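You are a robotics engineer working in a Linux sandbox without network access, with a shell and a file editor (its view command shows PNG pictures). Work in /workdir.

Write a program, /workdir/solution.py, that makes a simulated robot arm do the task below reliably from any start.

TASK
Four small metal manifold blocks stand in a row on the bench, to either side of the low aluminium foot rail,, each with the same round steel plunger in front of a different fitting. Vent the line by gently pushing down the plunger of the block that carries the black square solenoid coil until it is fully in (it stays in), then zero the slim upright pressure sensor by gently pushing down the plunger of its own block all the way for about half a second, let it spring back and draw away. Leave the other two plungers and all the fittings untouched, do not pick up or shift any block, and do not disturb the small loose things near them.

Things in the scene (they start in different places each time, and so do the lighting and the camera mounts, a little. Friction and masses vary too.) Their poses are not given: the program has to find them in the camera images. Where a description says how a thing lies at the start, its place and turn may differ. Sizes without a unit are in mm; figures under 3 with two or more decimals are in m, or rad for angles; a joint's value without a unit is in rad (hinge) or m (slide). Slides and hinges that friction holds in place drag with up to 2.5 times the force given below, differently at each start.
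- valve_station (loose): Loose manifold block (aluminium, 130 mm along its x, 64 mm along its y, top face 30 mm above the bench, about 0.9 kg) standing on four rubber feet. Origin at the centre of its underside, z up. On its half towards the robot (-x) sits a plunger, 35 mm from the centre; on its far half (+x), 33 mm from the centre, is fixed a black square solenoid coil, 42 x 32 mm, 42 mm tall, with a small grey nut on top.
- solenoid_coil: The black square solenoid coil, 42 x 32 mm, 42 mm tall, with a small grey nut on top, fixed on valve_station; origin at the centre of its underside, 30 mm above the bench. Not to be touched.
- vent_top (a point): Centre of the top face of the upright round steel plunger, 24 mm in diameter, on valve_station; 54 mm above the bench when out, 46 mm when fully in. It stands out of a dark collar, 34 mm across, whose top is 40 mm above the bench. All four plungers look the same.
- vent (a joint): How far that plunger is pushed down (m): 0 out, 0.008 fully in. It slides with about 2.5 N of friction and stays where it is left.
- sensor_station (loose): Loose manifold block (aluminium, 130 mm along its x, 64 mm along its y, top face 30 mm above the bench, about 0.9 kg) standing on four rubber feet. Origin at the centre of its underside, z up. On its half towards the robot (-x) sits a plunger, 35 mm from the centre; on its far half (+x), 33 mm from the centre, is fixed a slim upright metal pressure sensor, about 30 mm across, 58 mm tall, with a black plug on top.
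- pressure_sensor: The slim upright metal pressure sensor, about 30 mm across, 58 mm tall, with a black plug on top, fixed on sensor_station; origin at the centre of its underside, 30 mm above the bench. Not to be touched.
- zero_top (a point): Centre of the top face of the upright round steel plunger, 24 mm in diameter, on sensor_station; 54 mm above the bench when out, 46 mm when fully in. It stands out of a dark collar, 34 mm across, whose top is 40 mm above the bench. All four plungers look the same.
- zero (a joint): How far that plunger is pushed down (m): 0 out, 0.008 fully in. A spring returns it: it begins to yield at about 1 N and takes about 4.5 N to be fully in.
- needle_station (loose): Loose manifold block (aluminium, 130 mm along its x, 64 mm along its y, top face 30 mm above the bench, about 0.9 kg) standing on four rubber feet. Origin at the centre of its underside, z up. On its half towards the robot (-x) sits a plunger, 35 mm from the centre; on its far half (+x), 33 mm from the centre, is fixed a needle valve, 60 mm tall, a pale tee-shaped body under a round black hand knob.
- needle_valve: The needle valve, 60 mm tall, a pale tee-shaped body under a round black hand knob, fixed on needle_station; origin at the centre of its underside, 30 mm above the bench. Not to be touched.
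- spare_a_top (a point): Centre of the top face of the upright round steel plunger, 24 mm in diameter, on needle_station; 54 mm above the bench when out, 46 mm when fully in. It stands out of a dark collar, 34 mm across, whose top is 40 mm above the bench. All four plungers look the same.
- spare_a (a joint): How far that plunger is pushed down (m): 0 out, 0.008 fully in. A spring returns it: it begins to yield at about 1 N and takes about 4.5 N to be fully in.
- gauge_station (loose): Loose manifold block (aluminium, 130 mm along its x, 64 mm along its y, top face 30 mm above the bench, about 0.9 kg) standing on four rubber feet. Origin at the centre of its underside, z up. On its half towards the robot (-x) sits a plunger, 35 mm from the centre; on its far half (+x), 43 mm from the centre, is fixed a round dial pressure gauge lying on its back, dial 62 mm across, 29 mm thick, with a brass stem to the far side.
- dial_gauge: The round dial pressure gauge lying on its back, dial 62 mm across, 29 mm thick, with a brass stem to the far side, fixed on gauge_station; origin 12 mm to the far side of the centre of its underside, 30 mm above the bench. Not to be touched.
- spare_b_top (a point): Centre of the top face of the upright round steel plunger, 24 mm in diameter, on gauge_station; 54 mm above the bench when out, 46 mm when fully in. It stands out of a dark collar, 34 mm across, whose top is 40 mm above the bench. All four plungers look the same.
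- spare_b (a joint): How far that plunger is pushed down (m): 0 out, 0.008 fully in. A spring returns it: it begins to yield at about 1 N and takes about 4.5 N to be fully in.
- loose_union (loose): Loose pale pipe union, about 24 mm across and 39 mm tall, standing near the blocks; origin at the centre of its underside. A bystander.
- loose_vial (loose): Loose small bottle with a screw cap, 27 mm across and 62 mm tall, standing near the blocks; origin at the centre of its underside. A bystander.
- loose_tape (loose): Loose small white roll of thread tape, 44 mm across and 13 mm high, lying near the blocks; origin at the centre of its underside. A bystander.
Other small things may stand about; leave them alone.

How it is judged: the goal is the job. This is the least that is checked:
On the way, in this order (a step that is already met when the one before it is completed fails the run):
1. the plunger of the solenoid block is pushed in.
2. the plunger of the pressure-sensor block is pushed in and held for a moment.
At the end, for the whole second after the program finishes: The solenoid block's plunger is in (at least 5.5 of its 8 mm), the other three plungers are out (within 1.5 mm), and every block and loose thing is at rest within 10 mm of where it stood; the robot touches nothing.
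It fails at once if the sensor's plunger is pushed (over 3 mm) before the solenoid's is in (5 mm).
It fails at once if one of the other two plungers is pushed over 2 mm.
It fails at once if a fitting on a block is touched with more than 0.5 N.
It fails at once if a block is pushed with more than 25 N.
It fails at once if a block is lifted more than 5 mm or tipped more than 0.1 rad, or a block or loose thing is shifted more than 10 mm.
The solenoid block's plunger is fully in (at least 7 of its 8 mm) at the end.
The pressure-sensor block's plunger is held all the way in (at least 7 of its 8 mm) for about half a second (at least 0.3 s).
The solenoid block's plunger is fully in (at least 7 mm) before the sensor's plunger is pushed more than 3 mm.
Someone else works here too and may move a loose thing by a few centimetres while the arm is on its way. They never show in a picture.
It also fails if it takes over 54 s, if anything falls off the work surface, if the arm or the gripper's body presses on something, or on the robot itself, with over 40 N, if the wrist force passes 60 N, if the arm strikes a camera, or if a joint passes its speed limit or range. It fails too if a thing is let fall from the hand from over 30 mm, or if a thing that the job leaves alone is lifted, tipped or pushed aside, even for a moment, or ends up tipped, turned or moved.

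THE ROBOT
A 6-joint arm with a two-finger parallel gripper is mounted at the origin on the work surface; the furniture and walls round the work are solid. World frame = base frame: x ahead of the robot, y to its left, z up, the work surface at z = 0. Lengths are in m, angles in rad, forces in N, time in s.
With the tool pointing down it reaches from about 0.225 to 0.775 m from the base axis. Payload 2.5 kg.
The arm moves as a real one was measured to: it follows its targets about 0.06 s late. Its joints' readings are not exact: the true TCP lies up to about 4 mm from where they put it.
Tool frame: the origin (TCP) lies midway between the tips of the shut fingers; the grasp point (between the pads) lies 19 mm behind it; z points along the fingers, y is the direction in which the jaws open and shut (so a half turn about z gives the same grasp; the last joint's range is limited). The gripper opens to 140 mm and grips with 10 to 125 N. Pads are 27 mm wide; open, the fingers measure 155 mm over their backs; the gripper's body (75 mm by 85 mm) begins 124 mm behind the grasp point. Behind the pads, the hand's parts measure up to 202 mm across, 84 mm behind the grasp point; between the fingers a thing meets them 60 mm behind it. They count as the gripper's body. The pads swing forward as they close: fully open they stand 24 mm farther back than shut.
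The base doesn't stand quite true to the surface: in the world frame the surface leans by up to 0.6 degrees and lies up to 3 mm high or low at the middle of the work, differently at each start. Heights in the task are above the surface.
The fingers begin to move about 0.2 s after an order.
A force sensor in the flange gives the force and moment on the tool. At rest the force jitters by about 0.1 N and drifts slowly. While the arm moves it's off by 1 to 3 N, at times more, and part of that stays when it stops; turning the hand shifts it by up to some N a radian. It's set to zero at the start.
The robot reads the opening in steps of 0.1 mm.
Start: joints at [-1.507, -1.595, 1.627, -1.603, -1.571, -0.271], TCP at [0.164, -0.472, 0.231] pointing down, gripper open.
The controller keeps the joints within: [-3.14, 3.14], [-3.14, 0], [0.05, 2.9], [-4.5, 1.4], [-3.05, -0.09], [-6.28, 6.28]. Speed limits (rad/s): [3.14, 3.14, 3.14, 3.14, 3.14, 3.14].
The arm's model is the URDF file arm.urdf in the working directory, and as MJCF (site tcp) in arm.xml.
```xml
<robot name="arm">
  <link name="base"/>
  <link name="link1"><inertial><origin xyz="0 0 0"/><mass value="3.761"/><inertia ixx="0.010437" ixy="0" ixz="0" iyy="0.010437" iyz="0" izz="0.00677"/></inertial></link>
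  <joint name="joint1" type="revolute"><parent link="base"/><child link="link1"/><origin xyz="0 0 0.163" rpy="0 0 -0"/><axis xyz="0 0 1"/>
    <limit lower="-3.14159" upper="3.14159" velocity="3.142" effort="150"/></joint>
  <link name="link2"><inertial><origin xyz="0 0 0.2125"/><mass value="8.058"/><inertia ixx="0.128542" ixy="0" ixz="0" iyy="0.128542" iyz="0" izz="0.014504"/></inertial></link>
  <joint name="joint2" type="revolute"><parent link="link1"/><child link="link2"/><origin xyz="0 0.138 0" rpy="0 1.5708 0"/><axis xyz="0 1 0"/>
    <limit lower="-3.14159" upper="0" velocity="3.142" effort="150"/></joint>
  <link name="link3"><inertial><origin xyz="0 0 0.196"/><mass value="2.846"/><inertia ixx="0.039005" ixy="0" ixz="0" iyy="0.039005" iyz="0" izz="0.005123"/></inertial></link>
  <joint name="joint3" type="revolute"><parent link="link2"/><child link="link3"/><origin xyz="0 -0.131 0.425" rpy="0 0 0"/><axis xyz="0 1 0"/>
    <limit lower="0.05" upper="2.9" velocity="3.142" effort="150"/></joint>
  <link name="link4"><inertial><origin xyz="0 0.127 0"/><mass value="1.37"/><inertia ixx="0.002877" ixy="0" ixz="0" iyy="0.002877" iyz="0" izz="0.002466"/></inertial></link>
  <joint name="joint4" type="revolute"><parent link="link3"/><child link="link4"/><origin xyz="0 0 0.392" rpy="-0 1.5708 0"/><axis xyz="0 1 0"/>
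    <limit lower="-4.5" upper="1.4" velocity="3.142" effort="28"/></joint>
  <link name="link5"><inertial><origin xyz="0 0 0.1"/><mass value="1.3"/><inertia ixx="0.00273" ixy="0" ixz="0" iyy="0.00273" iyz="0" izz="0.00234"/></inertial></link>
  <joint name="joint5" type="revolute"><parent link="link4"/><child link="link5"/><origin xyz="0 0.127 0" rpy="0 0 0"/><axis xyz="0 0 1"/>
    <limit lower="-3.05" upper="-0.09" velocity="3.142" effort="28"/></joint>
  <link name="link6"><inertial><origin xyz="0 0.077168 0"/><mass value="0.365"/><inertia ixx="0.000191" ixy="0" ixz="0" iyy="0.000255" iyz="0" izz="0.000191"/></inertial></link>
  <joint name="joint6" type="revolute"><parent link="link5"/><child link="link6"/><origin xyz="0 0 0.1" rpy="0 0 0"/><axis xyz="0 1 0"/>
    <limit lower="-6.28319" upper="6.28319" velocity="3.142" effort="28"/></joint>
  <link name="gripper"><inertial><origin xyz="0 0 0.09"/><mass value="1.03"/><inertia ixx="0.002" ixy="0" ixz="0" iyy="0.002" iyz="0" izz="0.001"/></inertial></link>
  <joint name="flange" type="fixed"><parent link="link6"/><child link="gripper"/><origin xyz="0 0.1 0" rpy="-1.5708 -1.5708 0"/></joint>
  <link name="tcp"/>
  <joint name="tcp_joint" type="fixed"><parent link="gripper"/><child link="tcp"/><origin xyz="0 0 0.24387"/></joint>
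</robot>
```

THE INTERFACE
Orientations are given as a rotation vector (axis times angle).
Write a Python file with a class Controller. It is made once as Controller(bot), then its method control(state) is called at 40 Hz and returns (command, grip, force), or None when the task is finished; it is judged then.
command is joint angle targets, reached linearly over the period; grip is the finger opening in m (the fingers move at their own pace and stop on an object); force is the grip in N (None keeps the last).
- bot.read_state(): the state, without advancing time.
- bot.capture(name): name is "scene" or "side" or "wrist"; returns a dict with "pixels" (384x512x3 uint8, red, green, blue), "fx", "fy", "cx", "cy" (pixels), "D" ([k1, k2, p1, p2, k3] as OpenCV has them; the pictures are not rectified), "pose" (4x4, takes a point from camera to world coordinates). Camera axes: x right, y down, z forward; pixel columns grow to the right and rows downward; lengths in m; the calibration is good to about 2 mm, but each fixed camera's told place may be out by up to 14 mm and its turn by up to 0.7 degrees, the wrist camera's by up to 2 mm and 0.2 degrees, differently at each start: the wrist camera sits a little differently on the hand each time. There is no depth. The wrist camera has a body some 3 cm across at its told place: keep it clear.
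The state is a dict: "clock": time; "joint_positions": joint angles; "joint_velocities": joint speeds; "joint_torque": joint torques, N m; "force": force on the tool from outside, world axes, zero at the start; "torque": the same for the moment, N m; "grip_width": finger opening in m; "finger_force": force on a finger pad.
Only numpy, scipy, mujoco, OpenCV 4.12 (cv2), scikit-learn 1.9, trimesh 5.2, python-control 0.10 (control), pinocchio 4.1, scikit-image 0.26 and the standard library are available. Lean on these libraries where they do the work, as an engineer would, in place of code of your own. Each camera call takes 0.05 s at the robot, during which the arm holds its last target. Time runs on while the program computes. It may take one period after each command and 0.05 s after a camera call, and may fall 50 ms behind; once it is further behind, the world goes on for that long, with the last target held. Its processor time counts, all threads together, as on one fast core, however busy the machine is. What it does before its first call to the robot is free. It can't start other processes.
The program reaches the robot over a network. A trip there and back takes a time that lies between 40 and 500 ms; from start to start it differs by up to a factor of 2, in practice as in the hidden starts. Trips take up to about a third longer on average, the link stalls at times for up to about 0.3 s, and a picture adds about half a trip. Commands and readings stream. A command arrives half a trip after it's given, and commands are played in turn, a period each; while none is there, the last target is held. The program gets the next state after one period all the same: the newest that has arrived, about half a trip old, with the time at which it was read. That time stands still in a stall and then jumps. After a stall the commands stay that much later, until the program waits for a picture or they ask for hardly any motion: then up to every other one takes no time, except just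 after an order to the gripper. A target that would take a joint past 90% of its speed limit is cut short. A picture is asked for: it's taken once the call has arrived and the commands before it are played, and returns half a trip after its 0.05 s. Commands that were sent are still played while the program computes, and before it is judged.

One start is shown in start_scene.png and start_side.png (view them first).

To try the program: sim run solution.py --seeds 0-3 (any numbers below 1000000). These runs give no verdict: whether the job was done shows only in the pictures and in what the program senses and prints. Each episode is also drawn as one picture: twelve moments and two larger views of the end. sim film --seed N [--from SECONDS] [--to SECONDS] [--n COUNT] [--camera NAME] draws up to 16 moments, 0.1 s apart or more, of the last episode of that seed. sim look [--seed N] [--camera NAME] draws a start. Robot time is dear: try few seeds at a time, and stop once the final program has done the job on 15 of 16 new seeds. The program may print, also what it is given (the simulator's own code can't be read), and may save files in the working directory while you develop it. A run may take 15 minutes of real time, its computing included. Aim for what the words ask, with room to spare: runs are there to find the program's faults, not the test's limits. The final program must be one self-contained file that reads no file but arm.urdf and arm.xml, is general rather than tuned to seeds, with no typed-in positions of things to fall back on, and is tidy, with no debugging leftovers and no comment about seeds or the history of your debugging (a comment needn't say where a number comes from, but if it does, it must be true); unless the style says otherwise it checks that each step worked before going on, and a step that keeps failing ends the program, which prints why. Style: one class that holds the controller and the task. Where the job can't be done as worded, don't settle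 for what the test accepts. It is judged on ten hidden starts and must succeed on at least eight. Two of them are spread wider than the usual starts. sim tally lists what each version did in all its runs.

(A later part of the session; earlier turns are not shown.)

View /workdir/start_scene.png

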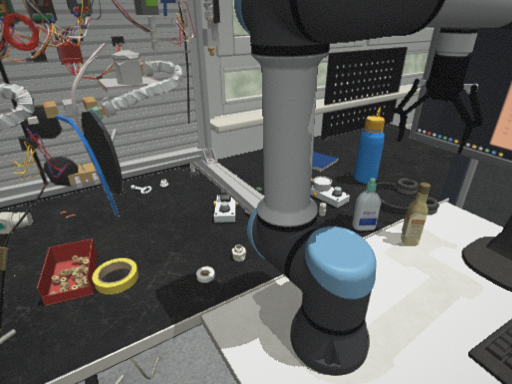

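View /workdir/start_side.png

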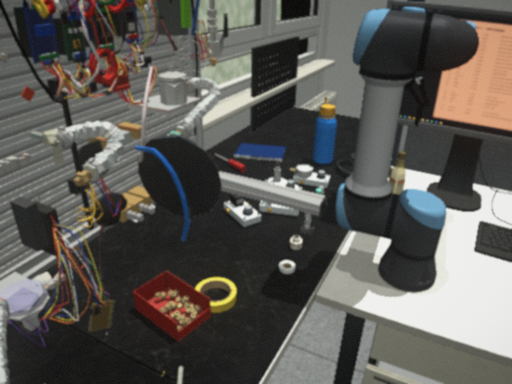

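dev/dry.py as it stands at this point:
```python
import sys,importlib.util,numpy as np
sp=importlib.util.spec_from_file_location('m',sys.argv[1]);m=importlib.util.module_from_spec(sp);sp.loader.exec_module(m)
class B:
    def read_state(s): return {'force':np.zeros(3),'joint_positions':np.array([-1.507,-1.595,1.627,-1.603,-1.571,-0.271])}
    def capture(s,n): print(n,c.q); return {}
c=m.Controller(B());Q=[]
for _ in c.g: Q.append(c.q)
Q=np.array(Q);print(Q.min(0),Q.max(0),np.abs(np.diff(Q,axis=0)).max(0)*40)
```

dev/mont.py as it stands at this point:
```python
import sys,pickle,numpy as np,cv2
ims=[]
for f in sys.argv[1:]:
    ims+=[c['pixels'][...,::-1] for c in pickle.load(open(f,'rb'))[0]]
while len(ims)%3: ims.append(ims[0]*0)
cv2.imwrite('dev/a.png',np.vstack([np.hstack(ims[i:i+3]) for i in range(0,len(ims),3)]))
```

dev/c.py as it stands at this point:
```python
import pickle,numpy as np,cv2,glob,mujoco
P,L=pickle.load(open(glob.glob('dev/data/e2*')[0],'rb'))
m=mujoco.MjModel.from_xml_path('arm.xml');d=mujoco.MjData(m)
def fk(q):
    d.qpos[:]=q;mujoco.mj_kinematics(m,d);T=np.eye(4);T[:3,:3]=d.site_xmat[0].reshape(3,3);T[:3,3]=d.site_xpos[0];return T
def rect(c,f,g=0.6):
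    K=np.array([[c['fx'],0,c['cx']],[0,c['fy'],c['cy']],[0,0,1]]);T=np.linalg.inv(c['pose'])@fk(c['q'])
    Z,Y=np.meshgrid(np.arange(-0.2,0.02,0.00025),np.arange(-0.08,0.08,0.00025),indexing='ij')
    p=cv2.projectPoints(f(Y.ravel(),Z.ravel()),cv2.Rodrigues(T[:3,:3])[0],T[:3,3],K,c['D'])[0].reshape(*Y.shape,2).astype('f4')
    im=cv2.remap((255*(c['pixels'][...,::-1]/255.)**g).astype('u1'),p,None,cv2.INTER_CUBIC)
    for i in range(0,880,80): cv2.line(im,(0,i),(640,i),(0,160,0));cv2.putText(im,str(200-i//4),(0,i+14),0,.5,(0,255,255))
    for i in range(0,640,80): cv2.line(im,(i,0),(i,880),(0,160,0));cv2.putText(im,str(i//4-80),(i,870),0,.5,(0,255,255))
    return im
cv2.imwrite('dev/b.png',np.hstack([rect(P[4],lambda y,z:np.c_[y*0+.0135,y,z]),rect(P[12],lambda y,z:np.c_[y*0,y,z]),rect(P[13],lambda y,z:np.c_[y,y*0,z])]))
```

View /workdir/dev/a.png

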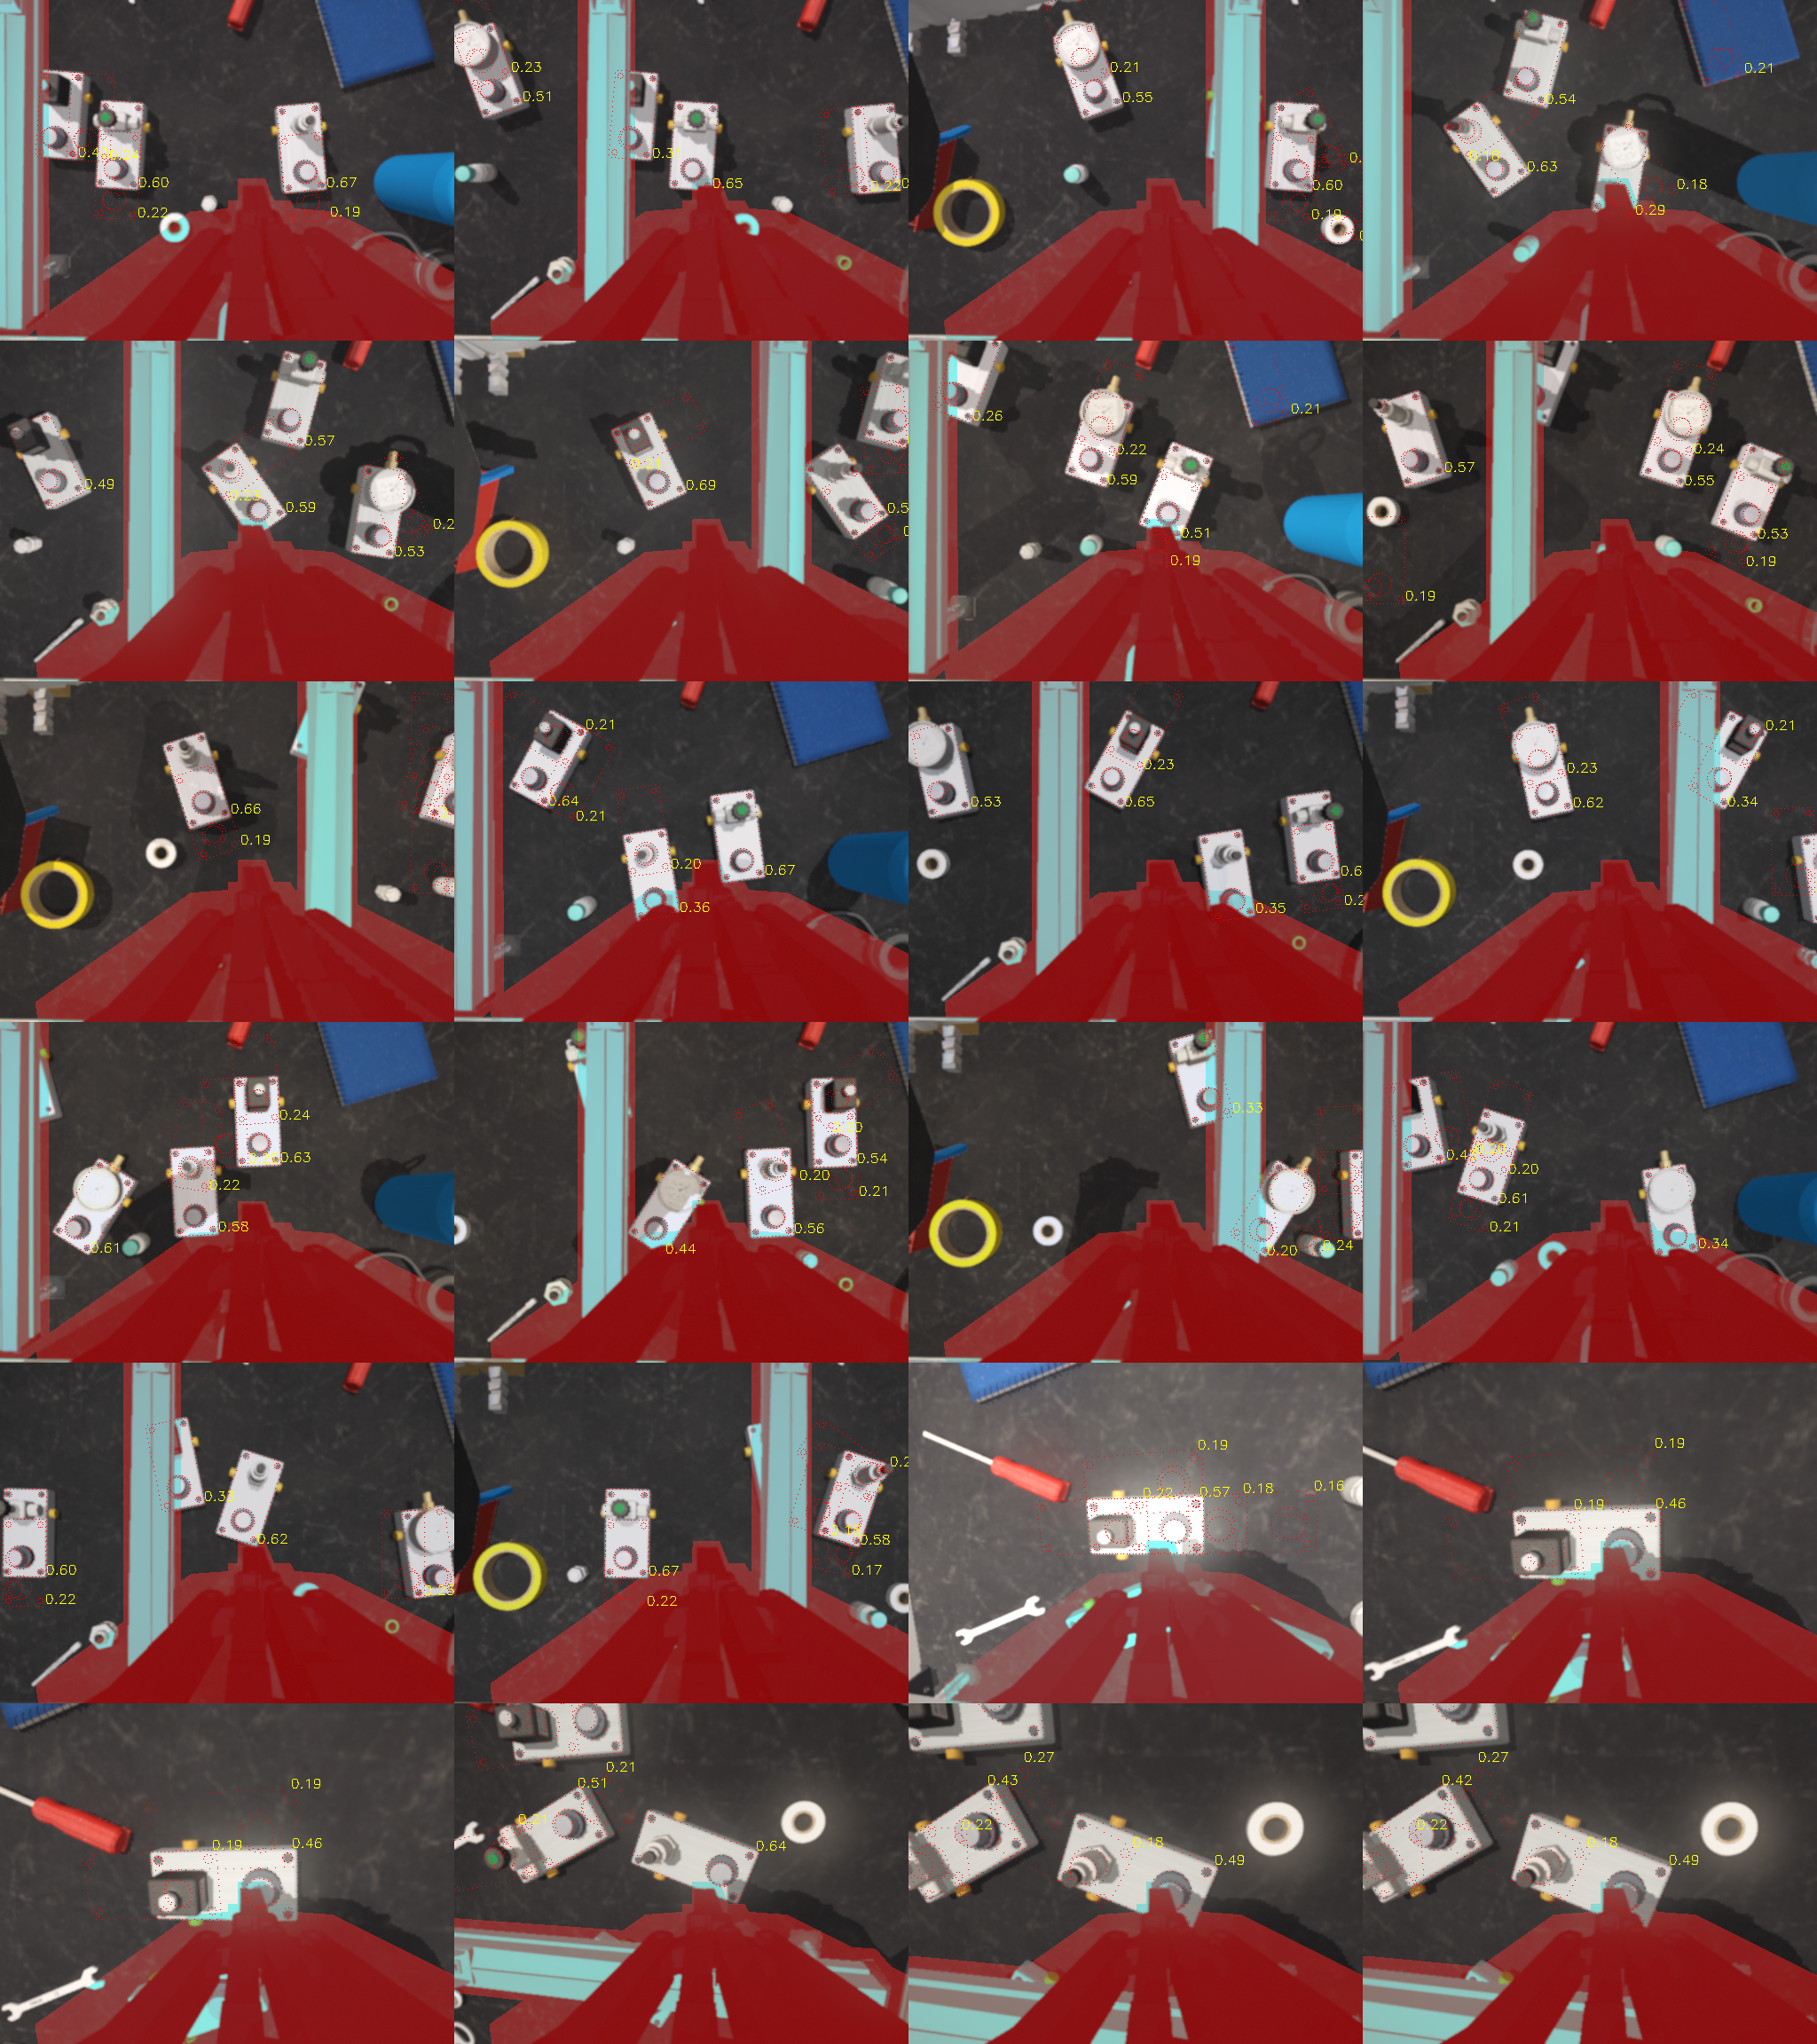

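```bash
cd /workdir; (cat dev/base.py; cat <<'E'
    def probe(s,p,R,d,L,name):
        p=np.array(p,float);d=np.array(d,float);p0=p.copy()
        yield from s.wait(.5); f0=s.st['force'].copy(); hit=False
        for i in range(int(L/0.006/DT)):
            if (f0-s.st['force'])@d>3: hit=True;break
            p+=d*0.006*DT; s.q=s.ik(p,R,s.q); yield
        print(name,hit,s.fk(s.st['joint_positions'])[0],s.st['force']-f0)
        yield from s.move(p0,R,.6)
    def task(s):
        R=s.down(-np.pi/2); X=0.42
        yield from s.move([X,-0.067,0.18],R,2.5)
        yield from s.move([X,-0.067,0.138],R,.8)
        yield from s.probe([X,-0.067,0.138],R,[0,0,-1],0.03,'top')
        yield from s.move([X,-0.125,0.145],R,.8)
        yield from s.move([X,-0.122,0.09],R,.8)
        yield from s.probe([X,-0.122,0.09],R,[0,1,0],0.025,'right')
        yield from s.move([X,-0.125,0.15],R,.8)
        R2=Rot.from_euler('x',0.7).as_matrix()@R
        yield from s.move([X+.03,-0.14,0.16],R2,2); yield from s.wait(.2); s.snap()
        yield from s.move([X+.03,-0.14,0.10],R2,.8); yield from s.wait(.2); s.snap(); s.snap('side')
        yield from s.move([X,-0.125,0.16],R,2)
        yield from s.move([X,-0.012,0.15],R,1)
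        yield from s.move([X,-0.012,0.09],R,.8)
        yield from s.probe([X,-0.012,0.09],R,[0,-1,0],0.025,'left')
        yield from s.move([X,-0.012,0.16],R,.8)
        yield from s.move([X-.03,0.0,0.16],s.down(0),1.5)
        yield from s.move([X-.05,0.0,0.16],Rot.from_euler('x',-0.5).as_matrix()@s.down(0.9),2); yield from s.wait(.2); s.snap(); s.snap('side'); s.snap('scene')
TAG='e3'
E
) > dev/p4.py; python dev/dry.py dev/p4.py
```

```text
top False [ 0.1644 -0.4721  0.2315] [0. 0. 0.]
right False [ 0.1644 -0.4721  0.2315] [0. 0. 0.]
wrist [-0.9111 -1.3365  1.5891 -1.2362 -1.1649  0.5354]
wrist [-0.9111 -1.2911  1.6922 -1.3847 -1.1649  0.5354]
side [-0.9111 -1.2911  1.6922 -1.3847 -1.1649  0.5354]
left False [ 0.1644 -0.4721  0.2315] [0. 0. 0.]
wrist [ 0.082  -1.7926  2.0806 -1.8141 -2.069  -0.8066]
side [ 0.082  -1.7926  2.0806 -1.8141 -2.069  -0.8066]
scene [ 0.082  -1.7926  2.0806 -1.8141 -2.069  -0.8066]
[-1.507  -1.8663  1.5891 -1.9682 -2.069  -0.8066] [ 0.082  -1.2911  2.1131 -1.2362 -1.1649  1.2176] [0.8749 0.4352 0.3557 0.5367 0.4707 1.959 ]
```

```bash
cd /workdir; sim run dev/p4.py --seeds 20; python dev/mont.py dev/data/e3*
```

View /workdir/dev/a.png

```text
seed 20: ran (36.23 s)
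  peaks (forces smoothed over 0.04 s; joint_speed as a share of its limit): {'wrist_N': 1.62, 'joint_speed': 0.62}
  printed:
    top False [ 0.42   -0.067   0.1089] [-0.5674 -0.1172 -0.5783]
    right False [ 0.42   -0.0981  0.09  ] [ 0.4779  0.1014 -0.7033]
    left False [ 0.42  -0.036  0.09 ] [ 0.8168  1.2715 -0.1056]
seed 20 drawn, picture: /workdir/pics/film_11_20.png
1 run
```

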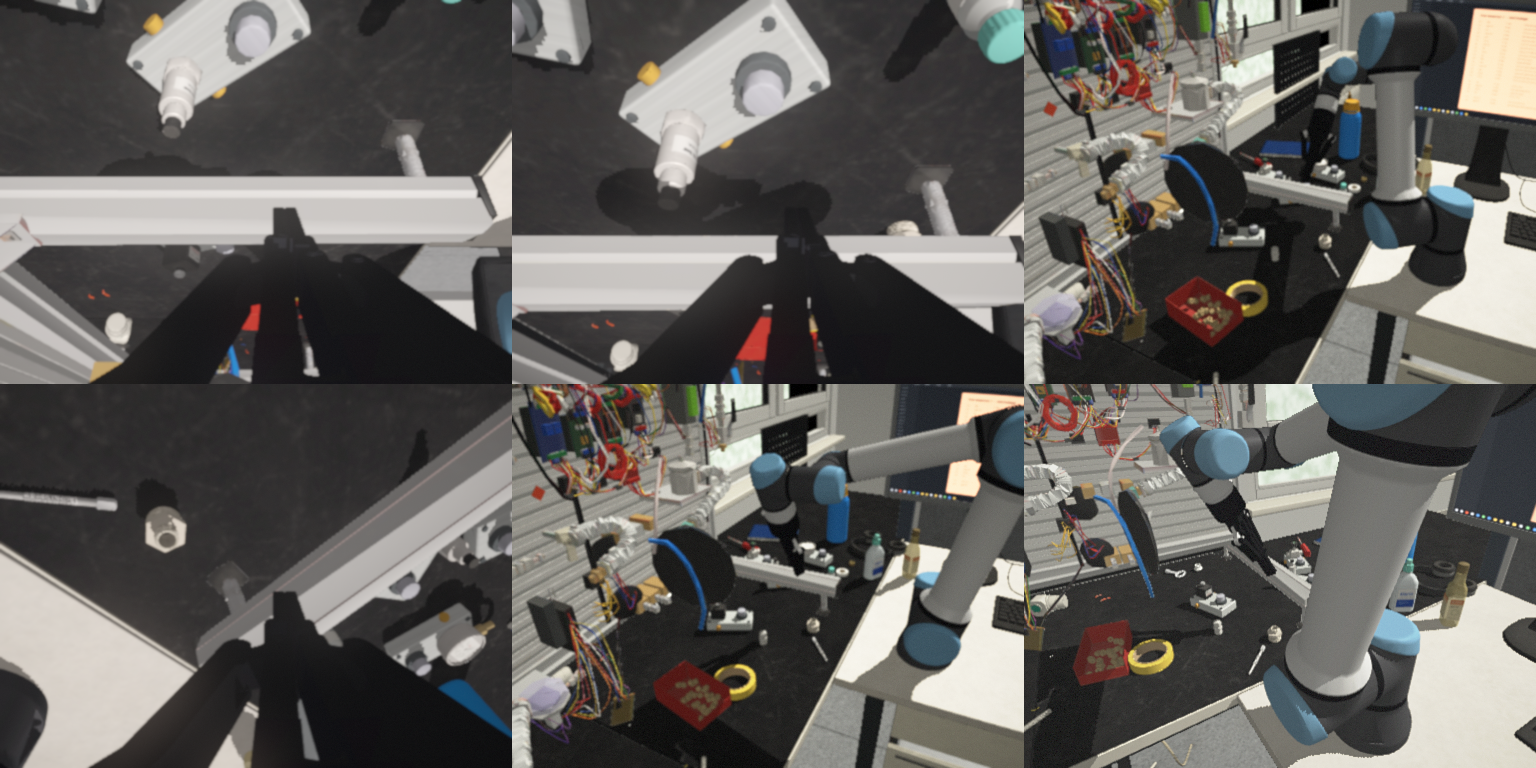

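```bash
cd /workdir; cat > dev/c.py <<'E'
import pickle,numpy as np,cv2,glob,matplotlib; matplotlib.use('Agg'); import matplotlib.pyplot as pl
def load(f): return pickle.load(open(f,'rb'))
E=load(glob.glob('dev/data/e3*')[0])[0]
views=load('dev/data/sv20.pkl')[0]+[E[0],E[1],E[3],E[4]]
fig,ax=pl.subplots(1,3,figsize=(19,9))
for a,x in zip(ax,(0.39,0.5,0.58)):
  for n,c in enumerate(views):
    K=np.array([[c['fx'],0,c['cx']],[0,c['fy'],c['cy']],[0,0,1]]);T=np.linalg.inv(c['pose'])
    y=np.arange(-0.17,0.03,0.0005);prof=0
    for dx in np.linspace(-.015,.015,15):
        p=cv2.projectPoints(np.c_[y*0+x+dx,y,y*0+0.10],cv2.Rodrigues(T[:3,:3])[0],T[:3,3],K,c['D'])[0].astype('f4')
        prof=prof+cv2.remap(c['pixels'][...,1].astype('f4'),p,None,cv2.INTER_CUBIC).ravel()/15
    prof=cv2.GaussianBlur(prof[None],(0,0),1.5)[0]
    g=np.abs(np.gradient(prof));o=c['pose'][:3,3]
    for i in range(1,len(y)-1):
        if g[i]>g[i-1] and g[i]>=g[i+1] and g[i]>2.5:
            z=np.array([0.03,0.16]);a.plot(o[1]+(y[i]-o[1])*(z-o[2])/(0.10-o[2]),z,'C%d'%n,lw=min(3,g[i]/5))
  a.set_aspect('equal');a.grid();a.set_xlim(-.11,-.025);a.set_ylim(.04,.14)
pl.tight_layout();pl.savefig('dev/b.png')
cv2.imwrite('dev/a.png',np.vstack([cv2.resize(E[0]['pixels'][100:280,272:,::-1],None,fx=4,fy=4,interpolation=cv2.INTER_CUBIC),cv2.resize(E[3]['pixels'][120:300,170:410,::-1],None,fx=4,fy=4,interpolation=cv2.INTER_CUBIC)]))
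E
python dev/c.py; sim film --seed 20 --from 8.2 --to 8.8 --n 2 --camera side
```

View /workdir/dev/b.png

View /workdir/dev/a.png

```text
picture: /workdir/pics/part_2_20.png
```

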